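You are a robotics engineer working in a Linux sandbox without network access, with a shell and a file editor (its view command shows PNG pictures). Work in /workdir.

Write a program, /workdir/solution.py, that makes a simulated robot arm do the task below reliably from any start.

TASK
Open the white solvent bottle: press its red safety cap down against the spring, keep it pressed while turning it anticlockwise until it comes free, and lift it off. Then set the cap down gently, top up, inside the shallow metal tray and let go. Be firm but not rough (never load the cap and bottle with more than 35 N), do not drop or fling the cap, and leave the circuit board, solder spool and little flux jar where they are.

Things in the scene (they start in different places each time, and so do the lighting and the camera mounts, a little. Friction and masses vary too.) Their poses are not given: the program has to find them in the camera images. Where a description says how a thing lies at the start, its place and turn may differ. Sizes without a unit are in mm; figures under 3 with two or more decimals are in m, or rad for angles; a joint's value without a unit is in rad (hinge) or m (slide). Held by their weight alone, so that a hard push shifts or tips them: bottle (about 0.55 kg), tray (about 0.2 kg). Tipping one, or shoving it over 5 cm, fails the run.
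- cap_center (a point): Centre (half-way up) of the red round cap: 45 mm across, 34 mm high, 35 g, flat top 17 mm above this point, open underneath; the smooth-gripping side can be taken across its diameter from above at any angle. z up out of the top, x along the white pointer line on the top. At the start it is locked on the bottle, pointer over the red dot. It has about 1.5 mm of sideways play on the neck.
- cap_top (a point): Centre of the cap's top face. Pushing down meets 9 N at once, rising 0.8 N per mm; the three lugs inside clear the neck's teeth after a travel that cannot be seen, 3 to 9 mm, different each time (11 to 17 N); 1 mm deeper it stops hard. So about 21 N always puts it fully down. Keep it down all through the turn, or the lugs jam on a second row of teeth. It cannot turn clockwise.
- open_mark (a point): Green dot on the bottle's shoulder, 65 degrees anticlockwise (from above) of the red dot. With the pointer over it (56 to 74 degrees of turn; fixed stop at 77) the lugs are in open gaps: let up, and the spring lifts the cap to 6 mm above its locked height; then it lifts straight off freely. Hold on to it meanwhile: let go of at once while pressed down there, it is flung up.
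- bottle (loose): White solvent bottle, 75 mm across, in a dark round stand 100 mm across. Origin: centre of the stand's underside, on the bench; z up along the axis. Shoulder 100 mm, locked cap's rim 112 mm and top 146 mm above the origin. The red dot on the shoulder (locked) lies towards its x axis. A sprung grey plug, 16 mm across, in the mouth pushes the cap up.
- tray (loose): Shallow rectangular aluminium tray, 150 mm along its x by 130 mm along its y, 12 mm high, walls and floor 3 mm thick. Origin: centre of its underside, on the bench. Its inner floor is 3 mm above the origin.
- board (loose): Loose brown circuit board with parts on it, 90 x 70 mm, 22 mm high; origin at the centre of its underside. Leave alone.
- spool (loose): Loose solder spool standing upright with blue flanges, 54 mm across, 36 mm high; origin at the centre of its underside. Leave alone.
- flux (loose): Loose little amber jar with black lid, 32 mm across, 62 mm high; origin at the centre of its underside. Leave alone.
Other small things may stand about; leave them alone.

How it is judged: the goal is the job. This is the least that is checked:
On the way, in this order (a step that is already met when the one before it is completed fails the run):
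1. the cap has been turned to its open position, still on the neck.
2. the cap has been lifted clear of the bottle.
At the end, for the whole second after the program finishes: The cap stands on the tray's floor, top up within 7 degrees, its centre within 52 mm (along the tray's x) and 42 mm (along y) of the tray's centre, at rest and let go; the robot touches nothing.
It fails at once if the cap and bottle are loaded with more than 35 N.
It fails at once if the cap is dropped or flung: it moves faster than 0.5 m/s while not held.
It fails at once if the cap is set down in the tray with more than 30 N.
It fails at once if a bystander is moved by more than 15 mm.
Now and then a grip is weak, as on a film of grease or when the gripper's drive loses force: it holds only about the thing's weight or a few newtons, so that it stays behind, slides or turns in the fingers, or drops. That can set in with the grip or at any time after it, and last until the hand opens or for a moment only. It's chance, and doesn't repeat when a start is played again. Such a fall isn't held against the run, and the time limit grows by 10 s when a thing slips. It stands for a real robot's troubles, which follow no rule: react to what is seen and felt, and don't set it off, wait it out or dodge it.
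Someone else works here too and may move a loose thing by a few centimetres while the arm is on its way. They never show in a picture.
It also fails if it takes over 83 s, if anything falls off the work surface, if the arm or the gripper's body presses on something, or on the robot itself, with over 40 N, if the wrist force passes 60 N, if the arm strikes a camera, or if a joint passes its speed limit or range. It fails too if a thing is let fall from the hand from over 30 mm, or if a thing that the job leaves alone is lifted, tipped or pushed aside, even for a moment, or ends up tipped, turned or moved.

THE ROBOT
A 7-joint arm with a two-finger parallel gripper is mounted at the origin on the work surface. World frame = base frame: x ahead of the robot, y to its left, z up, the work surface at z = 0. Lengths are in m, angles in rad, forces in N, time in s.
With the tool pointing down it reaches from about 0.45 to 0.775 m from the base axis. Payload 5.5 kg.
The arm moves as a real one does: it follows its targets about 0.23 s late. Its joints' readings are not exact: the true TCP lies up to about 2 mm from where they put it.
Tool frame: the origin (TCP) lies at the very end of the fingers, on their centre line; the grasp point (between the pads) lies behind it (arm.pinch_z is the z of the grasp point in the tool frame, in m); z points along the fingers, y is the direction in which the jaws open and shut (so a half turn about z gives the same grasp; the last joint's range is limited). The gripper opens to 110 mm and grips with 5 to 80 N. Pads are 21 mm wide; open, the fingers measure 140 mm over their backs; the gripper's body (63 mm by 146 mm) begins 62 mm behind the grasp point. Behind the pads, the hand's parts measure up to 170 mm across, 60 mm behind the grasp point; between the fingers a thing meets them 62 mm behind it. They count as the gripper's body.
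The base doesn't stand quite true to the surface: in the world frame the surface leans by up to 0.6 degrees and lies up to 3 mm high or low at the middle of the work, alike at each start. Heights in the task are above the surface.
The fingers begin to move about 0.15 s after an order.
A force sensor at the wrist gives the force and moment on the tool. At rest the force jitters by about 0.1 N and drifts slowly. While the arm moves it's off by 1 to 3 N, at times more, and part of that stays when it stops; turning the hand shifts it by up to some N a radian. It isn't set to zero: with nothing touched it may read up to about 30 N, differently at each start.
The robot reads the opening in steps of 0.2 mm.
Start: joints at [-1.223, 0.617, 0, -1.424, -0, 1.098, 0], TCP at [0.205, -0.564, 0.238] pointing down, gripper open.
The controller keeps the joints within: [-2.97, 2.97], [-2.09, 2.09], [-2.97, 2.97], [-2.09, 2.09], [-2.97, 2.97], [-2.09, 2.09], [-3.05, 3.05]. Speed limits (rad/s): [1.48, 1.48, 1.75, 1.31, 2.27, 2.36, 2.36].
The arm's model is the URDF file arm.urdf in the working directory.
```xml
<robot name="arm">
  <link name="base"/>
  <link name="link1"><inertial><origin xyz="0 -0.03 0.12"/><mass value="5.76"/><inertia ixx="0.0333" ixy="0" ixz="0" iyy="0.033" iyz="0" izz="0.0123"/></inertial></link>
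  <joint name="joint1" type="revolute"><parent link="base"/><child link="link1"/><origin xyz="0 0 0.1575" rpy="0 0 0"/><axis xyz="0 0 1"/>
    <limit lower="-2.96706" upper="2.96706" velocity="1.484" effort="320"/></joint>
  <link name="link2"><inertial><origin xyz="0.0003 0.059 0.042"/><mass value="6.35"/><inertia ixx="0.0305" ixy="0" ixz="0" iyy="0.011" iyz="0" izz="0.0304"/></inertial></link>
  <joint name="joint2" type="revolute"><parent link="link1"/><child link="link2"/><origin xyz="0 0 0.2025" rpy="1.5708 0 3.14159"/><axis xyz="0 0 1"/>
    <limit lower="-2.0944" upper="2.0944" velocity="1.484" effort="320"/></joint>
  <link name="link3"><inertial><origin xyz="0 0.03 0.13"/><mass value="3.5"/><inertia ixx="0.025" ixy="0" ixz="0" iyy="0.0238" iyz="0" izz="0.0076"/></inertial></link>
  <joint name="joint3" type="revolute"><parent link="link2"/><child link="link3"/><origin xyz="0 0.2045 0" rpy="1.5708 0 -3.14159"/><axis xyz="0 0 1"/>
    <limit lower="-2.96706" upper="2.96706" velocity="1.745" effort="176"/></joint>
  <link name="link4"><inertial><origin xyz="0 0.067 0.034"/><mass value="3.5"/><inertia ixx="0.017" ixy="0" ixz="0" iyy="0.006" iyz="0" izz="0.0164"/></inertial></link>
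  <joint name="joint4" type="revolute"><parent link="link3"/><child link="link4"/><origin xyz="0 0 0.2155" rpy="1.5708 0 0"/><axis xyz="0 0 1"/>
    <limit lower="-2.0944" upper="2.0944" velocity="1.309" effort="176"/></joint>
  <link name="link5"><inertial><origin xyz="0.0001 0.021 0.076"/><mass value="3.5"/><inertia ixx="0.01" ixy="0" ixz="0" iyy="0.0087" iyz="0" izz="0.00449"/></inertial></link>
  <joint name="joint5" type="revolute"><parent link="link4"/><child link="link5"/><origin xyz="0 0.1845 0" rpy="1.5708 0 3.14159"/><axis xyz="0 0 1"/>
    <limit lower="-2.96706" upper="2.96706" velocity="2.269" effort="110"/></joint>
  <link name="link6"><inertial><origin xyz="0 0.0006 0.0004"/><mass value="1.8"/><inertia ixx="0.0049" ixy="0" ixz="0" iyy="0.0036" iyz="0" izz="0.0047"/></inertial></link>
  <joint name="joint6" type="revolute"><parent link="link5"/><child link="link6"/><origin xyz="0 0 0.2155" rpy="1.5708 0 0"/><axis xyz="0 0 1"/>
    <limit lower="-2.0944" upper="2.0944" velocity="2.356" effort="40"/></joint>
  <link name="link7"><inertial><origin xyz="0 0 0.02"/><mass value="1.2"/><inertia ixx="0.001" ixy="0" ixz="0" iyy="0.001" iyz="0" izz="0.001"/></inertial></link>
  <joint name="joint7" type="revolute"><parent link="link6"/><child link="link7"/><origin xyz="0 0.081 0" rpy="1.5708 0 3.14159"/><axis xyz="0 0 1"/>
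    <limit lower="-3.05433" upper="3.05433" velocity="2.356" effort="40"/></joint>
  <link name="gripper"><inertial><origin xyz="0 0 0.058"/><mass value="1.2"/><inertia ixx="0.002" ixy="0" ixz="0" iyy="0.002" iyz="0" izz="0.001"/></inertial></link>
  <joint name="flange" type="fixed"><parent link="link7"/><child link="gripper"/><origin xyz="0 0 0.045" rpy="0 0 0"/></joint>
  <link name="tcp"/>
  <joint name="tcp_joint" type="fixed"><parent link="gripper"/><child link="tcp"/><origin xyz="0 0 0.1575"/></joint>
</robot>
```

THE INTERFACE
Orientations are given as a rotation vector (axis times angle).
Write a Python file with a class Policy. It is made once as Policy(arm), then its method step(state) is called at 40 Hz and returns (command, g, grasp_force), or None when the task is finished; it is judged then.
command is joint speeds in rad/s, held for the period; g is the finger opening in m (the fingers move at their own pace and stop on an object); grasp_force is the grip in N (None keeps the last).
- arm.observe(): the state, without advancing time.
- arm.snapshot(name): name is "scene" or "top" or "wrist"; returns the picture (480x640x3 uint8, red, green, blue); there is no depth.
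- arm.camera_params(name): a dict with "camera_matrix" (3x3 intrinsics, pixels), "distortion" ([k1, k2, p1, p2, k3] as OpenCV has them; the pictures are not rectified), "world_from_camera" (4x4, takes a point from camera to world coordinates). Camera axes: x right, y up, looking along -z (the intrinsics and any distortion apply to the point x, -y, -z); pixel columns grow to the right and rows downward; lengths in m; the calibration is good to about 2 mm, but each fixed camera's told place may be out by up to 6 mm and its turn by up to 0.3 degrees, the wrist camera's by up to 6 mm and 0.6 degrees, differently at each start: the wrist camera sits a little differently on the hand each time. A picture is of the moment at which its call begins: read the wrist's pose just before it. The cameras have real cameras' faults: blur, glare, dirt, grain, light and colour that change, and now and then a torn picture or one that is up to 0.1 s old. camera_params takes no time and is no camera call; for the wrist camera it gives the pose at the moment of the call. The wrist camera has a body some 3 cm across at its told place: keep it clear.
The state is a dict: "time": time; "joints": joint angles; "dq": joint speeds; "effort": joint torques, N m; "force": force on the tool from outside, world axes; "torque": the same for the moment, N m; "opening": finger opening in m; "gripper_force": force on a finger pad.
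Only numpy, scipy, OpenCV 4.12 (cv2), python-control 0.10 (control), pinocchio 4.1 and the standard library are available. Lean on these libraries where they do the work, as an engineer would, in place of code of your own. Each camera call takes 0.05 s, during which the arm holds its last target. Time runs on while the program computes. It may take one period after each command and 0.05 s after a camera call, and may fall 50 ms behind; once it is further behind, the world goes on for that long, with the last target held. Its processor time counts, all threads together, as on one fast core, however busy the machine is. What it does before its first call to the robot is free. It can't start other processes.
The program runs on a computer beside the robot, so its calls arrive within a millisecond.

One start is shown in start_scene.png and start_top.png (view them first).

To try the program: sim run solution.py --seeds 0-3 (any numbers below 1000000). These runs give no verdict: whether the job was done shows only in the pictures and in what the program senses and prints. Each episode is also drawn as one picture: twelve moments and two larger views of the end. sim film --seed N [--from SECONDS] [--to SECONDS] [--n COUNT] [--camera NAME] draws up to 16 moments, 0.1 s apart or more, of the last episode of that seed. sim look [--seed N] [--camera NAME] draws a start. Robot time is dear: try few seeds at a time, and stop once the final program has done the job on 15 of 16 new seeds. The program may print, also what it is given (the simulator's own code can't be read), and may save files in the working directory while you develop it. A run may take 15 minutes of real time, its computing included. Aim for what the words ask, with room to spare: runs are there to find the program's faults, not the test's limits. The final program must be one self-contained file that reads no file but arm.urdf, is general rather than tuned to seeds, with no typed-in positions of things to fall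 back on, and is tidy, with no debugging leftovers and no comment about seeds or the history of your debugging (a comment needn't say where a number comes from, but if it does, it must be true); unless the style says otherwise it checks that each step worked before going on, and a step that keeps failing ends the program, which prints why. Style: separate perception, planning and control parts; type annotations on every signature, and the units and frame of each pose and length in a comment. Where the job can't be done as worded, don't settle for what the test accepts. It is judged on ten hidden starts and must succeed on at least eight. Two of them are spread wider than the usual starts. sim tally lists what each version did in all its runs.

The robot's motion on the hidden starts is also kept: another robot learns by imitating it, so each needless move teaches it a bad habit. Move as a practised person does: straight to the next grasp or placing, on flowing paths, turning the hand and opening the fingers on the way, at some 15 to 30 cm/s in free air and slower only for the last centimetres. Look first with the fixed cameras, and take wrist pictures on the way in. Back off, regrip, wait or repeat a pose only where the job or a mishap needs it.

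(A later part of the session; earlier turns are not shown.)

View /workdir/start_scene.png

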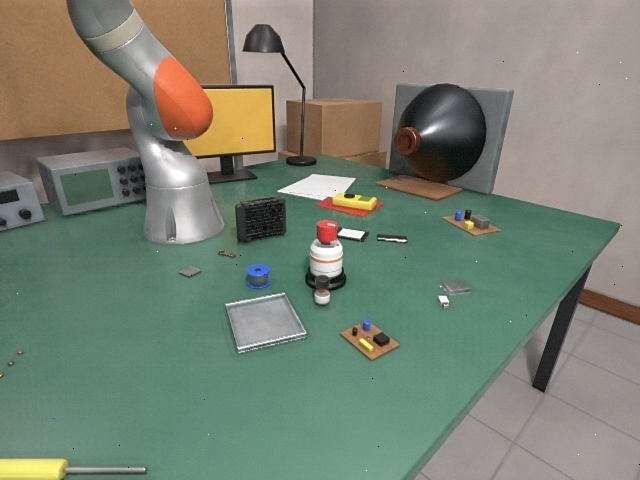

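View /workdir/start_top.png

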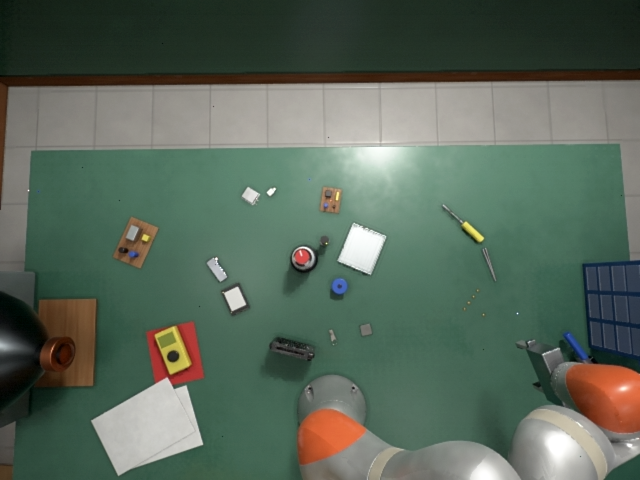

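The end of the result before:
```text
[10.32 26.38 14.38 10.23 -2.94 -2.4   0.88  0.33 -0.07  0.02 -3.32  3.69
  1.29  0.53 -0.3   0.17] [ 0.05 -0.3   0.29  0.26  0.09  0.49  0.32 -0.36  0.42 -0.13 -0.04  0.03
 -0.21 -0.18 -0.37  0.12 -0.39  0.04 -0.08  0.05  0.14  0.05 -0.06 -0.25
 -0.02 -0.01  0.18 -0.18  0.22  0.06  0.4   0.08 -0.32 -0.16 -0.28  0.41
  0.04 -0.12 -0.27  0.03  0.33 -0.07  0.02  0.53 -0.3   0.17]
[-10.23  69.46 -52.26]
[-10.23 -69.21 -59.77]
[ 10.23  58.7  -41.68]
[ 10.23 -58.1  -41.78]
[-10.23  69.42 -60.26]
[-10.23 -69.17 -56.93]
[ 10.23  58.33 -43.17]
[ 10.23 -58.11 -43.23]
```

```bash
cd /workdir; cat > dev/base.py <<'E'
import numpy as np, cv2, pinocchio as pin
from scipy.spatial.transform import Rotation as Ro
from scipy.ndimage import map_coordinates
FL=np.diag([1.,-1,-1,1])
class Cam:
    def __init__(s,p,T=None):
        s.K=p['camera_matrix'];s.D=p['distortion'];s.T=p['world_from_camera'] if T is None else T
    def proj(s,P):
        c=(P-s.T[:3,3])@s.T[:3,:3]; x=c[...,0]/-c[...,2];y=c[...,1]/c[...,2]
        r=x*x+y*y;f=1+s.D[0]*r+s.D[1]*r*r
        return np.stack([s.K[0,0]*x*f+s.K[0,2],s.K[1,1]*y*f+s.K[1,2]],-1)
    def hit(s,uv,z):
        u=cv2.undistortPoints(np.array(uv,float).reshape(-1,1,2),s.K,s.D)[0,0];d=s.T[:3,:3]@[u[0],-u[1],-1]
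        return s.T[:3,3]+d*(z-s.T[2,3])/d[2]
def red(im):
    f=im.astype('f4');return (f[...,0]-np.maximum(f[...,1],f[...,2]))/(f.sum(2)+30)
def findcap(views):
    X,Y=np.meshgrid(np.arange(.35,.85,.003),np.arange(-.5,.5,.003));S=1
    for (c,im),z in zip(views,[.14,.13]):
        uv=c.proj(np.stack([X,Y,X*0+z],-1)).astype('f4')
        S=S*cv2.blur(cv2.remap(red(im),uv,None,1).clip(0,1),(11,11))
    i=S.argmax();return np.array([X.flat[i],Y.flat[i]])
E
cat > explore.py <<'E'
import sys; sys.path.insert(0,'/workdir/dev')
from base import *
import pickle,os
from scipy.optimize import least_squares
class Policy:
    def __init__(s,arm):
        s.arm=arm;s.m=pin.buildModelFromUrdf('arm.urdf');s.d=s.m.createData();s.f=s.m.getFrameId('tcp')
        s.gen=s.run();s.g=.11;s.F=40
        import random; s.name=f'dev/e{random.SystemRandom().randrange(10**6)}.pkl';print(s.name);s.out=open(s.name,'wb');s.tag=''
    def fk(s,q):
        pin.framesForwardKinematics(s.m,s.d,q);return s.d.oMf[s.f].homogeneous.copy()
    def ik(s,x):
        q=s.q.copy();c,n=np.cos(x[3]),np.sin(x[3]);R=np.array([[-c,-n,0],[-n,c,0],[0,0,-1]])
        for _ in range(3):
            T=s.fk(q);e=np.r_[x[:3]-T[:3,3],pin.log3(R@T[:3,:3].T)]
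            J=pin.computeFrameJacobian(s.m,s.d,q,s.f,pin.LOCAL_WORLD_ALIGNED);k=[0,1,3,4,5,6]
            q[k]+=np.linalg.solve(J[:,k],e)
        return q
    def snap(s,n):
        st=s.arm.observe();p=s.arm.camera_params(n);im=s.arm.snapshot(n)
        pickle.dump(('im',n,s.tag,st,p,im,s.fk(st['joints'])),s.out);s.out.flush();return Cam(p),im
    def step(s,st):
        s.st=st
        try: next(s.gen)
        except StopIteration: return None
        q=s.ik(s.x);dq=(q-s.q)*40;s.q=q
        pickle.dump(('st',s.tag,st,s.x.copy(),q,s.fk(st['joints']),s.g),s.out);s.out.flush()
        return dq,s.g,s.F
    def move(s,x,T,every=0):
        a=s.x.copy();n=int(T*40)
        for i in range(n):
            u=(i+1)/n;s.x=a+(x-a)*(3*u*u-2*u**3)
            if every and i%every==0:s.snap('wrist')
            yield
    def wait(s,T):
        for i in range(int(T*40)):yield
    def run(s):
        s.q=s.st['joints'].copy();T=s.fk(s.q);s.x=np.r_[T[:3,3],np.arctan2(-T[1,0],-T[0,0])]
        v=[s.snap('top'),s.snap('scene')];s.snap('wrist')
        c=findcap(v);print(c);az=np.arctan2(c[1],c[0]);s.tag='go'
        yield from s.move(np.r_[c,.24,az],4,16);yield from s.wait(.8)
        s.tag='cal';ob=[]
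        for z,y in[(.24,0),(.17,0),(.17,1.2),(.17,-1.2)]:
            yield from s.move(np.r_[c,z,az+y],.8 if y==0 else 1.8);yield from s.wait(.7)
            cam,im=s.snap('wrist');m=(cv2.GaussianBlur(red(im),(0,0),2)>.08).astype('u1')
            n,l,stt,ce=cv2.connectedComponentsWithStats(m);k=1+stt[1:,4].argmax()
            p=cam.hit(ce[k],.131);print(p);ob.append(p[:2])
        A=np.vstack([np.c_[np.eye(2),[[np.cos(y),-np.sin(y)],[np.sin(y),np.cos(y)]]] for y in(0,1.2,-1.2)])
        so=np.linalg.lstsq(A,np.concatenate(ob[1:]),rcond=None)[0];print(so);c=so[:2]
        s.tag='down';s.g=.07
        yield from s.move(np.r_[c,.122,az-.5],1.5,12);yield from s.wait(.7);s.snap('wrist')
        s.tag='grip';s.g=0.03;yield from s.wait(.0);f0=s.st['force'].copy();yield from s.wait(1.2);s.snap('wrist');s.snap('scene')
        s.tag='press'
        for i in range(160):
            f=s.st['force']-f0
            s.x[2]-=np.clip((21-f[2])*.0006,-.005,.005)/40
            if s.x[2]<.105:break
            yield
        s.snap('wrist');s.tag='turn';y0=s.x[3]
        for i in range(100):
            u=min(1,i/75);s.x[3]=y0+np.radians(65)*(3*u*u-2*u**3);f=s.st['force']-f0
            s.x[2]-=np.clip((21-f[2])*.0004,-.005,.005)/40
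            yield
        s.snap('wrist');s.tag='up'
        yield from s.move(np.r_[c,.135,s.x[3]],2.5);s.snap('wrist')
        s.tag='lift';yield from s.move(np.r_[c,.18,s.x[3]],1.5);yield from s.wait(.5);s.snap('wrist');s.snap('scene');s.snap('top')
        s.tag='carry';yield from s.move(np.r_[.57,-np.sign(c[1])*.15,.18,s.x[3]],2,16);yield from s.wait(.6);s.snap('wrist');s.snap('scene');s.snap('top')
E
sim run explore.py --seeds 3
```

```text
seed 3: ran (33.05 s)
  peaks (forces smoothed over 0.04 s; joint_speed as a share of its limit): {'wrist_N': 42.12, 'joint_speed': 0.82}; upsets: ['tray was moved 25 mm at 29.8 s']
  printed:
    dev/e570455.pkl
    [ 0.413 -0.152]
    [ 0.4079539  -0.14631459  0.131     ]
    [ 0.40720498 -0.14637014  0.131     ]
    [ 0.40876434 -0.14985593  0.131     ]
    [ 0.40966284 -0.14249452  0.131     ]
    [ 4.10752406e-01 -1.46456188e-01 -3.84125066e-03  3.75702296e-04]
seed 3 drawn, picture: /workdir/pics/film_3_3.png
1 run
```

```bash
cd /workdir; cat > dev/ld.py <<'E'
import pickle,numpy as np,cv2
def load(f):
    o=[];h=open(f,'rb')
    while True:
        try:o.append(pickle.load(h))
        except Exception:break
    return [r for r in o if r[0]=='im'],[r for r in o if r[0]=='st'],[r for r in o if r[0] not in('st','im')]
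def sheet(ims,f='dev/a.png',n=4,sc=.75):
    ims=[cv2.resize(i,None,fx=sc,fy=sc,interpolation=cv2.INTER_AREA) for i in ims]
    while len(ims)%n:ims.append(ims[0]*0)
    cv2.imwrite(f,np.vstack([np.hstack(ims[i:i+n]) for i in range(0,len(ims),n)])[...,::-1])
E
python3 -c "
import sys;sys.path.insert(0,'dev')
from ld import *
I,S,_=load('dev/e570455.pkl')
sheet([i[5] for i in I[10:]],n=5,sc=.6);print([(i[1],i[2]) for i in I[10:]])
np.set_printoptions(precision=2,suppress=True,linewidth=200)
f0=[s for s in S if s[1]=='grip'][0][2]
for s in S[::4]:
  if s[1] in('down','grip','press','turn','up','lift'):
    st=s[2];T=s[5];print(s[1],'%.2f'%st['time'],s[3][:3]*1000,T[:3,3]*1000,'%.1f %.1f'%(np.degrees(s[3][3]),np.degrees(np.arctan2(-T[1,0],-T[0,0]))),st['force']-f0['force'],st['torque']-f0['torque'],'%.1f %.1f'%(st['opening']*1000,st['gripper_force']))
"; python3 -c "import matplotlib"
```

View /workdir/dev/a.png

```text
[('wrist', 'go'), ('wrist', 'go'), ('wrist', 'go'), ('wrist', 'cal'), ('wrist', 'cal'), ('wrist', 'cal'), ('wrist', 'cal'), ('wrist', 'down'), ('wrist', 'down'), ('wrist', 'down'), ('wrist', 'down'), ('wrist', 'down'), ('wrist', 'down'), ('wrist', 'grip'), ('scene', 'grip'), ('wrist', 'press'), ('wrist', 'turn'), ('wrist', 'up'), ('wrist', 'lift'), ('scene', 'lift'), ('top', 'lift'), ('wrist', 'carry'), ('wrist', 'carry'), ('wrist', 'carry'), ('wrist', 'carry'), ('wrist', 'carry'), ('wrist', 'carry'), ('scene', 'carry'), ('top', 'carry')]
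down 13.60 [ 413.   -152.    169.96] [ 413. -152.  170.] -88.9 -88.9 [-0.39 -0.1  -0.18] [ 0.  0. -0.] 110.0 0.0
down 13.80 [ 412.96 -151.89  169.06] [ 413.   -152.    169.99] -88.2 -88.9 [-0.55 -0.33 -0.06] [-0.01 -0.   -0.01] 110.0 0.0
down 13.90 [ 412.86 -151.66  167.08] [ 413.   -151.97  169.74] -86.5 -88.7 [-0.46 -0.25 -0.08] [-0.   -0.01 -0.01] 100.9 0.0
down 14.00 [ 412.73 -151.33  164.22] [ 412.97 -151.88  168.9 ] -84.1 -88.0 [-0.82  0.05  0.4 ] [ 0.   -0.   -0.01] 75.1 0.0
down 14.15 [ 412.56 -150.92  160.62] [ 412.85 -151.61  166.57] -81.1 -86.1 [-0.95 -0.33  0.3 ] [-0.    0.   -0.01] 70.3 0.0
down 14.25 [ 412.37 -150.44  156.48] [ 412.77 -151.37  164.41] -77.7 -84.3 [-0.6  -0.1  -0.18] [-0.   -0.   -0.01] 70.1 0.0
down 14.35 [ 412.15 -149.91  151.94] [ 412.63 -151.02  161.4 ] -73.9 -81.8 [ 0.11 -0.43  0.02] [-0.01 -0.01 -0.01] 69.9 0.0
down 14.50 [ 411.93 -149.37  147.2 ] [ 412.37 -150.43  156.32] -69.9 -77.5 [-0.4   0.16  0.11] [-0.   -0.   -0.01] 69.9 0.0
down 14.60 [ 411.71 -148.81  142.41] [ 412.23 -150.03  152.78] -65.9 -74.6 [-0.55 -0.67  0.14] [-0.   -0.   -0.02] 69.9 0.0
down 14.70 [ 411.49 -148.28  137.75] [ 412.04 -149.56  148.67] -62.0 -71.1 [-0.84 -0.06  0.27] [ 0.   -0.01 -0.01] 69.9 0.0
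down 14.85 [ 411.29 -147.77  133.39] [ 411.73 -148.85  142.61] -58.4 -66.1 [-1.09 -0.93  0.43] [-0.   -0.01 -0.  ] 69.9 0.0
down 14.95 [ 411.1  -147.32  129.5 ] [ 411.58 -148.43  138.91] -55.1 -63.0 [-0.48  0.09  0.05] [-0.01  0.   -0.  ] 69.9 0.0
down 15.05 [ 410.95 -146.95  126.25] [ 411.4  -147.98  135.06] -52.4 -59.8 [-1.03 -1.01 -0.18] [-0.01 -0.01  0.  ] 69.9 0.0
down 15.20 [ 410.84 -146.66  123.81] [ 411.14 -147.38  130.02] -50.4 -55.6 [-0.32 -0.2   0.2 ] [-0. -0. -0.] 69.9 0.0
down 15.30 [ 410.77 -146.5   122.35] [ 411.01 -147.08  127.38] -49.1 -53.4 [-0.57 -0.7  -0.05] [-0. -0. -0.] 69.9 0.0
down 15.40 [ 410.75 -146.46  122.  ] [ 410.9  -146.82  125.14] -48.9 -51.5 [-0.27  0.35 -0.61] [-0.01 -0.    0.  ] 69.9 0.0
down 15.50 [ 410.75 -146.46  122.  ] [ 410.81 -146.64  123.58] -48.9 -50.2 [-0.03  0.14 -0.1 ] [-0.01 -0.    0.  ] 69.9 0.0
down 15.60 [ 410.75 -146.46  122.  ] [ 410.78 -146.54  122.74] -48.9 -49.5 [-0.31  0.25 -0.54] [-0.01 -0.    0.01] 69.9 0.0
down 15.70 [ 410.75 -146.46  122.  ] [ 410.75 -146.49  122.34] -48.9 -49.1 [ 0.06 -0.17 -0.02] [-0. -0.  0.] 69.9 0.0
down 15.80 [ 410.75 -146.46  122.  ] [ 410.75 -146.47  122.15] -48.9 -49.0 [-0.19 -0.21 -0.08] [-0.01 -0.01  0.  ] 69.9 0.0
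down 15.90 [ 410.75 -146.46  122.  ] [ 410.75 -146.47  122.06] -48.9 -48.9 [-0.61 -0.08 -0.02] [ 0. -0. -0.] 69.9 0.0
down 16.00 [ 410.75 -146.46  122.  ] [ 410.75 -146.46  122.03] -48.9 -48.9 [-0.09 -0.25  0.02] [ 0. -0.  0.] 69.9 0.0
grip 16.10 [ 410.75 -146.46  122.  ] [ 410.75 -146.46  122.01] -48.9 -48.9 [0. 0. 0.] [0. 0. 0.] 69.9 0.0
grip 16.25 [ 410.75 -146.46  122.  ] [ 410.75 -146.46  122.  ] -48.9 -48.9 [-0.18 -0.16  0.06] [-0.   -0.01  0.  ] 69.9 0.0
grip 16.35 [ 410.75 -146.46  122.  ] [ 410.75 -146.46  122.  ] -48.9 -48.9 [-0.05 -0.03  0.02] [ 0. -0. -0.] 60.8 0.0
grip 16.45 [ 410.75 -146.46  122.  ] [ 410.75 -146.46  122.  ] -48.9 -48.9 [-0.08 -0.18 -0.2 ] [-0.01 -0.01  0.02] 44.7 40.0
grip 16.55 [ 410.75 -146.46  122.  ] [ 410.76 -146.45  122.  ] -48.9 -48.9 [-0.1  -0.2  -0.17] [-0.02 -0.02  0.03] 44.7 40.0
grip 16.65 [ 410.75 -146.46  122.  ] [ 410.75 -146.45  122.  ] -48.9 -48.9 [-0.13 -0.14 -0.15] [-0.02 -0.01  0.02] 44.7 40.0
grip 16.75 [ 410.75 -146.46  122.  ] [ 410.75 -146.45  121.99] -48.9 -48.9 [-0.12 -0.22 -0.21] [-0.01 -0.02  0.02] 44.7 40.0
grip 16.85 [ 410.75 -146.46  122.  ] [ 410.75 -146.46  122.  ] -48.9 -48.9 [-0.13 -0.25 -0.21] [-0.01 -0.02  0.02] 44.7 40.0
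grip 16.95 [ 410.75 -146.46  122.  ] [ 410.76 -146.46  122.  ] -48.9 -48.9 [-0.25 -0.03 -0.09] [-0.02 -0.02  0.03] 44.7 40.0
grip 17.05 [ 410.75 -146.46  122.  ] [ 410.75 -146.46  122.  ] -48.9 -48.9 [-0.25 -0.09 -0.17] [-0.02 -0.01  0.03] 44.7 40.0
grip 17.15 [ 410.75 -146.46  122.  ] [ 410.75 -146.46  122.  ] -48.9 -48.9 [-0.09 -0.41 -0.17] [-0.01 -0.01  0.02] 44.7 40.0
grip 17.25 [ 410.75 -146.46  122.  ] [ 410.75 -146.45  122.  ] -48.9 -48.9 [-0.34 -0.08 -0.05] [-0.02 -0.01  0.02] 44.7 40.0
press 17.35 [ 410.75 -146.46  121.88] [ 410.75 -146.46  122.  ] -48.9 -48.9 [-0.01 -0.2  -0.21] [-0.02 -0.02  0.03] 44.7 40.0
press 17.55 [ 410.75 -146.46  121.38] [ 410.75 -146.46  121.98] -48.9 -48.9 [-0.43 -0.3   0.68] [-0.    0.03  0.02] 44.7 40.0
press 17.65 [ 410.75 -146.46  120.88] [ 410.76 -146.45  121.84] -48.9 -48.9 [-1.2   0.37  5.99] [0.1  0.23 0.01] 44.7 40.0
press 17.75 [ 410.75 -146.46  120.38] [ 410.78 -146.46  121.57] -48.9 -48.9 [-2.08  0.53  8.85] [ 0.16  0.36 -0.01] 44.7 40.0
press 17.85 [ 410.75 -146.46  119.88] [ 410.77 -146.46  121.16] -48.9 -48.9 [-2.36  1.08  9.41] [ 0.16  0.38 -0.01] 44.7 40.0
press 17.95 [ 410.75 -146.46  119.38] [ 410.78 -146.46  120.7 ] -48.9 -48.9 [-2.59  0.95  9.48] [ 0.17  0.4  -0.01] 44.7 40.0
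press 18.05 [ 410.75 -146.46  118.88] [ 410.78 -146.46  120.22] -48.9 -48.9 [-2.69  0.8   9.85] [ 0.18  0.42 -0.01] 44.7 40.0
press 18.15 [ 410.75 -146.46  118.38] [ 410.78 -146.45  119.74] -48.9 -48.9 [-2.52  0.61 10.47] [ 0.18  0.43 -0.  ] 44.7 40.0
press 18.25 [ 410.75 -146.46  117.88] [ 410.77 -146.46  119.24] -48.9 -48.9 [-2.53  0.8  10.62] [ 0.19  0.46 -0.  ] 44.7 40.0
press 18.35 [ 410.75 -146.46  117.38] [ 410.77 -146.46  118.75] -48.9 -48.9 [-2.81  1.13 11.31] [ 0.2   0.48 -0.01] 44.7 40.0
press 18.45 [ 410.75 -146.46  116.87] [ 410.77 -146.46  118.25] -48.9 -48.9 [-2.85  1.19 11.25] [ 0.21  0.5  -0.01] 44.7 40.0
press 18.55 [ 410.75 -146.46  116.37] [ 410.77 -146.46  117.76] -48.9 -48.9 [-2.83  1.04 11.55] [ 0.21  0.52 -0.01] 44.7 40.0
press 18.65 [ 410.75 -146.46  115.87] [ 410.77 -146.46  117.27] -48.9 -48.9 [-3.02  1.07 12.2 ] [ 0.22  0.54 -0.01] 44.7 40.0
press 18.75 [ 410.75 -146.46  115.37] [ 410.77 -146.46  116.76] -48.9 -48.9 [-3.3   1.06 12.45] [ 0.22  0.56 -0.01] 44.7 40.0
press 18.85 [ 410.75 -146.46  114.88] [ 410.77 -146.46  116.28] -48.9 -48.9 [-3.47  1.01 12.87] [ 0.24  0.58 -0.  ] 44.7 40.0
press 18.95 [ 410.75 -146.46  114.42] [ 410.77 -146.46  115.78] -48.9 -48.9 [-3.65  1.32 13.32] [ 0.25  0.59 -0.01] 44.7 40.0
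press 19.05 [ 410.75 -146.46  113.98] [ 410.77 -146.45  115.3 ] -48.9 -48.9 [-3.7   1.34 13.6 ] [ 0.25  0.62 -0.01] 44.7 40.0
press 19.15 [ 410.75 -146.46  113.55] [ 410.77 -146.46  114.84] -48.9 -48.9 [-3.64  1.32 13.79] [ 0.26  0.64 -0.  ] 44.7 40.0
press 19.25 [ 410.75 -146.46  113.14] [ 410.76 -146.46  114.39] -48.9 -48.9 [-3.71  1.18 14.64] [ 0.27  0.66 -0.01] 44.7 40.0
press 19.35 [ 410.75 -146.46  113.34] [ 410.84 -146.48  114.11] -48.9 -48.9 [-7.77  2.56 34.15] [ 0.5   1.38 -0.  ] 44.7 40.0
press 19.45 [ 410.75 -146.46  113.84] [ 410.91 -146.51  114.06] -48.9 -48.9 [-9.43  3.06 42.24] [ 0.61  1.72 -0.  ] 44.7 40.0
press 19.55 [ 410.75 -146.46  114.34] [ 410.86 -146.5   114.1 ] -48.9 -48.9 [-8.14  2.84 35.42] [ 0.55  1.53 -0.01] 44.7 40.0
press 19.65 [ 410.75 -146.46  114.6 ] [ 410.85 -146.49  114.21] -48.9 -48.9 [-4.36  1.51 19.76] [0.3  0.82 0.  ] 44.7 40.0
press 19.75 [ 410.75 -146.46  114.23] [ 410.84 -146.48  114.39] -48.9 -48.9 [-3.15  1.11 14.65] [ 0.21  0.52 -0.  ] 44.7 40.0
press 19.85 [ 410.75 -146.46  113.84] [ 410.84 -146.48  114.5 ] -48.9 -48.9 [-3.05  0.77 14.49] [0.2  0.52 0.  ] 44.7 40.0
press 19.95 [ 410.75 -146.46  113.46] [ 410.88 -146.49  114.39] -48.9 -48.9 [-2.84  0.87 14.55] [ 0.18  0.47 -0.  ] 44.7 40.0
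press 20.05 [ 410.75 -146.46  113.3 ] [ 410.88 -146.51  114.18] -48.9 -48.9 [-4.53  1.53 24.07] [ 0.3   0.83 -0.  ] 44.7 40.0
press 20.15 [ 410.75 -146.46  113.77] [ 410.95 -146.52  114.1 ] -48.9 -48.9 [-7.17  2.27 35.17] [ 0.45  1.29 -0.  ] 44.7 40.0
press 20.25 [ 410.75 -146.46  114.27] [ 410.94 -146.52  114.12] -48.9 -48.9 [-6.65  2.34 32.55] [ 0.43  1.23 -0.01] 44.7 40.0
press 20.35 [ 410.75 -146.46  114.52] [ 410.91 -146.51  114.21] -48.9 -48.9 [-4.39  1.56 19.56] [0.25 0.71 0.  ] 44.7 40.0
press 20.45 [ 410.75 -146.46  114.15] [ 410.89 -146.5   114.37] -48.9 -48.9 [-2.91  0.52 14.44] [0.17 0.43 0.  ] 44.7 40.0
press 20.55 [ 410.75 -146.46  113.75] [ 410.89 -146.51  114.46] -48.9 -48.9 [-2.66  0.9  14.49] [ 0.17  0.42 -0.  ] 44.7 40.0
press 20.65 [ 410.75 -146.46  113.36] [ 410.92 -146.51  114.34] -48.9 -48.9 [-2.4   0.7  14.54] [ 0.15  0.37 -0.  ] 44.7 40.0
press 20.75 [ 410.75 -146.46  113.37] [ 410.94 -146.51  114.15] -48.9 -48.9 [-5.05  1.68 27.15] [ 0.3   0.87 -0.  ] 44.7 40.0
press 20.85 [ 410.75 -146.46  113.87] [ 411.   -146.54  114.09] -48.9 -48.9 [-6.52  2.18 35.75] [ 0.4   1.17 -0.01] 44.7 40.0
press 20.95 [ 410.75 -146.46  114.37] [ 410.97 -146.54  114.13] -48.9 -48.9 [-5.79  2.03 30.61] [ 0.37  1.07 -0.01] 44.7 40.0
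press 21.05 [ 410.75 -146.46  114.43] [ 410.96 -146.53  114.24] -48.9 -48.9 [-2.65  0.7  16.18] [ 0.17  0.46 -0.  ] 44.7 40.0
press 21.15 [ 410.75 -146.46  114.04] [ 410.96 -146.52  114.41] -48.9 -48.9 [-2.05  0.6  14.44] [ 0.13  0.32 -0.01] 44.7 40.0
press 21.25 [ 410.75 -146.46  113.65] [ 410.95 -146.53  114.44] -48.9 -48.9 [-2.01  0.43 14.42] [0.12 0.32 0.  ] 44.7 40.0
press 21.35 [ 410.75 -146.46  113.25] [ 410.98 -146.53  114.27] -48.9 -48.9 [-1.99  0.54 14.41] [0.11 0.27 0.  ] 44.7 40.0
turn 21.45 [ 410.75 -146.46  113.44] [ 411.   -146.54  114.13] -48.9 -48.9 [-5.1   1.68 30.61] [0.31 0.91 0.  ] 44.7 40.0
turn 21.60 [ 410.75 -146.46  113.94] [ 411.07 -146.57  114.08] -48.3 -48.9 [-6.9   2.5  37.62] [ 0.42  1.22 -0.  ] 44.7 40.0
turn 21.70 [ 410.75 -146.46  114.39] [ 411.03 -146.55  114.14] -46.8 -48.7 [-5.02  1.9  29.56] [ 0.33  0.94 -0.05] 44.7 40.0
turn 21.80 [ 410.75 -146.46  114.35] [ 411.04 -146.56  114.25] -44.4 -48.1 [-1.36  0.05 14.45] [ 0.07  0.17 -0.02] 44.7 40.0
turn 21.90 [ 410.75 -146.46  114.09] [ 411.07 -146.57  114.43] -41.2 -46.8 [-0.47  0.46 14.12] [ 0.03  0.07 -0.02] 44.7 40.0
turn 22.00 [ 410.75 -146.46  113.82] [ 411.1  -146.58  114.47] -37.5 -44.8 [-0.34  0.35 13.84] [ 0.03  0.04 -0.02] 44.7 40.0
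turn 22.10 [ 410.75 -146.46  113.54] [ 411.12 -146.59  114.37] -33.1 -42.0 [-0.38 -0.05 14.38] [ 0.01  0.01 -0.02] 44.7 40.0
turn 22.20 [ 410.75 -146.46  113.35] [ 411.12 -146.59  114.19] -28.4 -38.5 [-1.11  0.62 20.02] [ 0.07  0.17 -0.04] 44.7 40.0
turn 22.30 [ 410.75 -146.46  113.54] [ 411.26 -146.64  114.13] -23.5 -34.6 [-2.31  0.6  28.44] [ 0.1   0.25 -0.06] 44.7 40.0
turn 22.40 [ 410.75 -146.46  113.88] [ 411.39 -146.68  114.12] -18.3 -30.1 [-1.68  0.7  28.84] [ 0.08  0.15 -0.05] 44.7 40.0
turn 22.50 [ 410.75 -146.46  114.09] [ 411.37 -146.67  114.16] -13.1 -25.4 [-0.46 -0.02 23.6 ] [ 0.03  0.   -0.03] 44.7 40.0
turn 22.60 [ 410.75 -146.46  114.02] [ 411.26 -146.63  114.22] -8.0 -20.4 [ 0.37 -0.14 17.01] [ 0.03 -0.08 -0.01] 44.7 40.0
turn 22.70 [ 410.75 -146.46  113.79] [ 411.15 -146.59  114.26] -3.1 -15.3 [-0.4  -0.05 15.19] [ 0.02 -0.02 -0.01] 44.7 40.0
turn 22.80 [ 410.75 -146.46  113.56] [ 411.13 -146.59  114.23] 1.6 -10.3 [-0.43 -0.27 15.88] [ 0.07  0.02 -0.  ] 44.7 40.0
turn 22.90 [ 410.75 -146.46  113.49] [ 411.2  -146.6   114.18] 5.7 -5.4 [-1.23  0.7  21.84] [ 0.1   0.12 -0.01] 44.7 40.0
turn 23.00 [ 410.75 -146.46  113.67] [ 411.3  -146.63  114.15] 9.4 -0.7 [-0.61  0.   25.87] [ 0.13  0.15 -0.03] 44.7 40.0
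turn 23.10 [ 410.75 -146.46  113.87] [ 411.36 -146.66  114.15] 12.4 3.6 [-1.22  0.8  25.5 ] [ 0.11  0.07 -0.01] 44.7 40.0
turn 23.20 [ 410.75 -146.46  113.96] [ 411.32 -146.64  114.18] 14.6 7.3 [ 0.25  0.33 21.74] [ 0.11 -0.02 -0.  ] 44.7 40.0
turn 23.30 [ 410.75 -146.46  113.88] [ 411.27 -146.62  114.21] 15.8 10.5 [ 1.11  0.18 17.33] [ 0.09 -0.09  0.01] 44.7 40.0
turn 23.40 [ 410.75 -146.46  113.72] [ 411.22 -146.59  114.23] 16.1 12.9 [ 0.44 -0.01 16.8 ] [ 0.08 -0.05  0.02] 44.7 40.0
turn 23.50 [ 410.75 -146.46  113.59] [ 411.22 -146.6   114.21] 16.1 14.5 [ 0.12  0.18 18.82] [0.13 0.   0.01] 44.7 40.0
turn 23.60 [ 410.75 -146.46  113.61] [ 411.25 -146.61  114.17] 16.1 15.4 [-0.73  0.57 23.13] [ 0.18  0.15 -0.01] 44.7 40.0
turn 23.70 [ 410.75 -146.46  113.77] [ 411.27 -146.61  114.15] 16.1 15.8 [-1.4   0.88 25.64] [0.23 0.24 0.  ] 44.7 40.0
turn 23.80 [ 410.75 -146.46  113.93] [ 411.27 -146.62  114.17] 16.1 16.0 [-0.96  0.92 23.76] [0.19 0.17 0.01] 44.7 40.0
turn 23.90 [ 410.75 -146.46  113.94] [ 411.24 -146.6   114.2 ] 16.1 16.1 [-0.12  0.59 19.95] [0.13 0.04 0.01] 44.7 40.0
up 24.00 [ 410.75 -146.46  113.86] [ 411.23 -146.6   114.23] 16.1 16.1 [ 0.43  0.32 16.64] [ 0.07 -0.11  0.01] 44.7 40.0
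up 24.15 [ 410.75 -146.46  114.01] [ 411.23 -146.6   114.23] 16.1 16.1 [ 0.32  0.32 16.56] [ 0.07 -0.12  0.01] 44.7 40.0
up 24.25 [ 410.75 -146.46  114.34] [ 411.23 -146.6   114.26] 16.1 16.1 [ 0.62  0.11 14.99] [ 0.03 -0.17  0.02] 44.7 40.0
up 24.35 [ 410.75 -146.46  114.83] [ 411.23 -146.6   114.38] 16.1 16.1 [ 1.1   0.2  14.29] [ 0.01 -0.22  0.01] 44.7 40.0
up 24.45 [ 410.75 -146.46  115.48] [ 411.23 -146.6   114.65] 16.1 16.1 [ 0.95 -0.22 14.07] [ 0.01 -0.24  0.02] 44.7 40.0
up 24.55 [ 410.75 -146.46  116.26] [ 411.22 -146.6   115.07] 16.1 16.1 [ 0.95  0.   13.69] [-0.01 -0.26  0.02] 44.7 40.0
up 24.65 [ 410.75 -146.46  117.16] [ 411.23 -146.6   115.64] 16.1 16.1 [ 1.48 -0.02 13.38] [-0.   -0.28  0.01] 44.7 40.0
up 24.75 [ 410.75 -146.46  118.16] [ 411.23 -146.61  116.35] 16.1 16.1 [ 1.37 -0.22 12.79] [-0.01 -0.31  0.01] 44.7 40.0
up 24.85 [ 410.75 -146.46  119.24] [ 411.21 -146.6   117.17] 16.1 16.1 [ 1.17 -0.25 11.98] [-0.03 -0.29  0.04] 44.7 40.0
up 24.95 [ 410.75 -146.46  120.4 ] [ 411.22 -146.6   118.1 ] 16.1 16.1 [ 1.53 -0.28 11.54] [-0.05 -0.34  0.03] 44.7 40.0
up 25.05 [ 410.75 -146.46  121.6 ] [ 411.21 -146.6   119.13] 16.1 16.1 [ 1.82  0.04 10.47] [-0.06 -0.38  0.03] 44.7 40.0
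up 25.15 [ 410.75 -146.46  122.85] [ 411.22 -146.6   120.22] 16.1 16.1 [ 2.3  -0.22  9.72] [-0.08 -0.43  0.03] 44.7 40.0
up 25.25 [ 410.75 -146.46  124.11] [ 411.22 -146.6   121.38] 16.1 16.1 [ 2.67 -0.31  8.48] [-0.1  -0.48  0.04] 44.7 40.0
up 25.35 [ 410.75 -146.46  125.38] [ 411.21 -146.61  122.58] 16.1 16.1 [ 2.59 -0.77  7.55] [-0.11 -0.49  0.03] 44.7 40.0
up 25.45 [ 410.75 -146.46  126.63] [ 411.16 -146.59  123.8 ] 16.1 16.1 [ 1.95 -0.54  6.86] [-0.11 -0.44  0.04] 44.7 40.0
up 25.55 [ 410.75 -146.46  127.86] [ 411.1  -146.58  125.02] 16.1 16.1 [ 1.55 -0.42  6.05] [-0.09 -0.3   0.04] 44.7 40.0
up 25.65 [ 410.75 -146.46  129.04] [ 411.05 -146.56  126.24] 16.1 16.1 [ 1.33 -0.57  4.9 ] [-0.09 -0.3   0.04] 44.7 40.0
up 25.75 [ 410.75 -146.46  130.16] [ 411.   -146.54  127.43] 16.1 16.1 [ 0.9  -0.15  3.82] [-0.07 -0.24  0.03] 44.7 40.0
up 25.85 [ 410.75 -146.46  131.21] [ 410.78 -146.47  128.51] 16.1 16.1 [-0.31 -0.3  -0.29] [-0.    0.01  0.04] 44.7 40.0
up 25.95 [ 410.75 -146.46  132.16] [ 410.75 -146.46  129.62] 16.1 16.1 [-0.32 -0.09 -0.69] [-0.   -0.    0.04] 44.7 40.0
up 26.05 [ 410.75 -146.46  133.  ] [ 410.75 -146.46  130.68] 16.1 16.1 [-0.37 -0.18 -0.64] [-0.    0.01  0.04] 44.7 40.0
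up 26.15 [ 410.75 -146.46  133.72] [ 410.75 -146.46  131.66] 16.1 16.1 [-0.11  0.36 -0.41] [ 0.   -0.    0.04] 44.7 40.0
up 26.25 [ 410.75 -146.46  134.29] [ 410.75 -146.46  132.54] 16.1 16.1 [-0.34  0.1  -0.34] [-0.    0.    0.04] 44.7 40.0
up 26.35 [ 410.75 -146.46  134.7 ] [ 410.75 -146.45  133.29] 16.1 16.1 [-0.43  0.17 -0.56] [0.   0.   0.03] 44.7 40.0
up 26.45 [ 410.75 -146.46  134.94] [ 410.75 -146.46  133.91] 16.1 16.1 [-0.25  0.18 -0.54] [-0.01 -0.    0.04] 44.7 40.0
lift 26.55 [ 410.75 -146.46  135.04] [ 410.75 -146.46  134.39] 16.1 16.1 [-0.51 -0.13 -0.46] [-0.   -0.01  0.03] 44.7 40.0
lift 26.70 [ 410.75 -146.46  135.89] [ 410.75 -146.45  134.8 ] 16.1 16.1 [-0.64  0.21 -0.38] [ 0.   -0.    0.04] 44.7 40.0
lift 26.80 [ 410.75 -146.46  137.73] [ 410.73 -146.45  135.13] 16.1 16.1 [-0.16 -0.04 -0.54] [-0.    0.    0.04] 44.7 40.0
lift 26.90 [ 410.75 -146.46  140.42] [ 410.72 -146.45  135.99] 16.1 16.1 [-0.63 -0.05 -0.88] [-0.    0.    0.04] 44.7 40.0
lift 27.00 [ 410.75 -146.46  143.79] [ 410.73 -146.45  137.56] 16.1 16.1 [-0.13 -0.34 -0.67] [-0.    0.    0.04] 44.7 40.0
lift 27.10 [ 410.75 -146.46  147.68] [ 410.73 -146.45  139.87] 16.1 16.1 [-0.32  0.07 -1.01] [-0.   -0.    0.03] 44.7 40.0
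lift 27.20 [ 410.75 -146.46  151.93] [ 410.74 -146.46  142.87] 16.1 16.1 [-0.97 -0.26 -1.12] [-0.   -0.    0.04] 44.7 40.0
lift 27.30 [ 410.75 -146.46  156.38] [ 410.75 -146.46  146.42] 16.1 16.1 [-0.95  0.3  -1.03] [-0.   -0.    0.04] 44.7 40.0
lift 27.40 [ 410.75 -146.46  160.86] [ 410.76 -146.46  150.39] 16.1 16.1 [-0.16  0.29 -0.74] [0.   0.   0.04] 44.7 40.0
lift 27.50 [ 410.75 -146.46  165.23] [ 410.77 -146.46  154.62] 16.1 16.1 [-0.34  0.07 -1.25] [-0.   -0.    0.04] 44.7 40.0
lift 27.60 [ 410.75 -146.46  169.32] [ 410.78 -146.47  158.96] 16.1 16.1 [ 0.11 -0.29 -0.94] [-0.   -0.    0.04] 44.7 40.0
lift 27.70 [ 410.75 -146.46  172.97] [ 410.78 -146.47  163.24] 16.1 16.1 [-0.35 -0.95 -0.22] [ 0.   -0.    0.04] 44.7 40.0
lift 27.80 [ 410.75 -146.46  176.02] [ 410.79 -146.47  167.32] 16.1 16.1 [-0.43 -0.19 -0.17] [-0.   -0.    0.04] 44.7 40.0
lift 27.90 [ 410.75 -146.46  178.31] [ 410.78 -146.47  171.03] 16.1 16.1 [-0.17  0.35 -1.02] [-0.   -0.    0.05] 44.7 40.0
lift 28.00 [ 410.75 -146.46  179.67] [ 410.79 -146.47  174.21] 16.1 16.1 [-0.19 -0.24 -0.71] [-0.   -0.    0.04] 44.7 40.0
lift 28.10 [ 410.75 -146.46  180.  ] [ 410.78 -146.47  176.7 ] 16.1 16.1 [-0.3  -0.26 -0.46] [-0.   -0.    0.03] 44.7 40.0
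lift 28.20 [ 410.75 -146.46  180.  ] [ 410.78 -146.46  178.35] 16.1 16.1 [-0.28 -0.2  -0.51] [-0.01 -0.    0.04] 44.7 40.0
lift 28.30 [ 410.75 -146.46  180.  ] [ 410.77 -146.46  179.23] 16.1 16.1 [-0.64 -0.02 -0.41] [-0.    0.    0.04] 44.7 40.0
lift 28.40 [ 410.75 -146.46  180.  ] [ 410.75 -146.46  179.65] 16.1 16.1 [-0.3  -0.18 -0.37] [-0.   -0.01  0.04] 44.7 40.0
lift 28.50 [ 410.75 -146.46  180.  ] [ 410.75 -146.46  179.84] 16.1 16.1 [-0.21 -0.03 -0.53] [-0.   -0.01  0.03] 44.7 40.0
```

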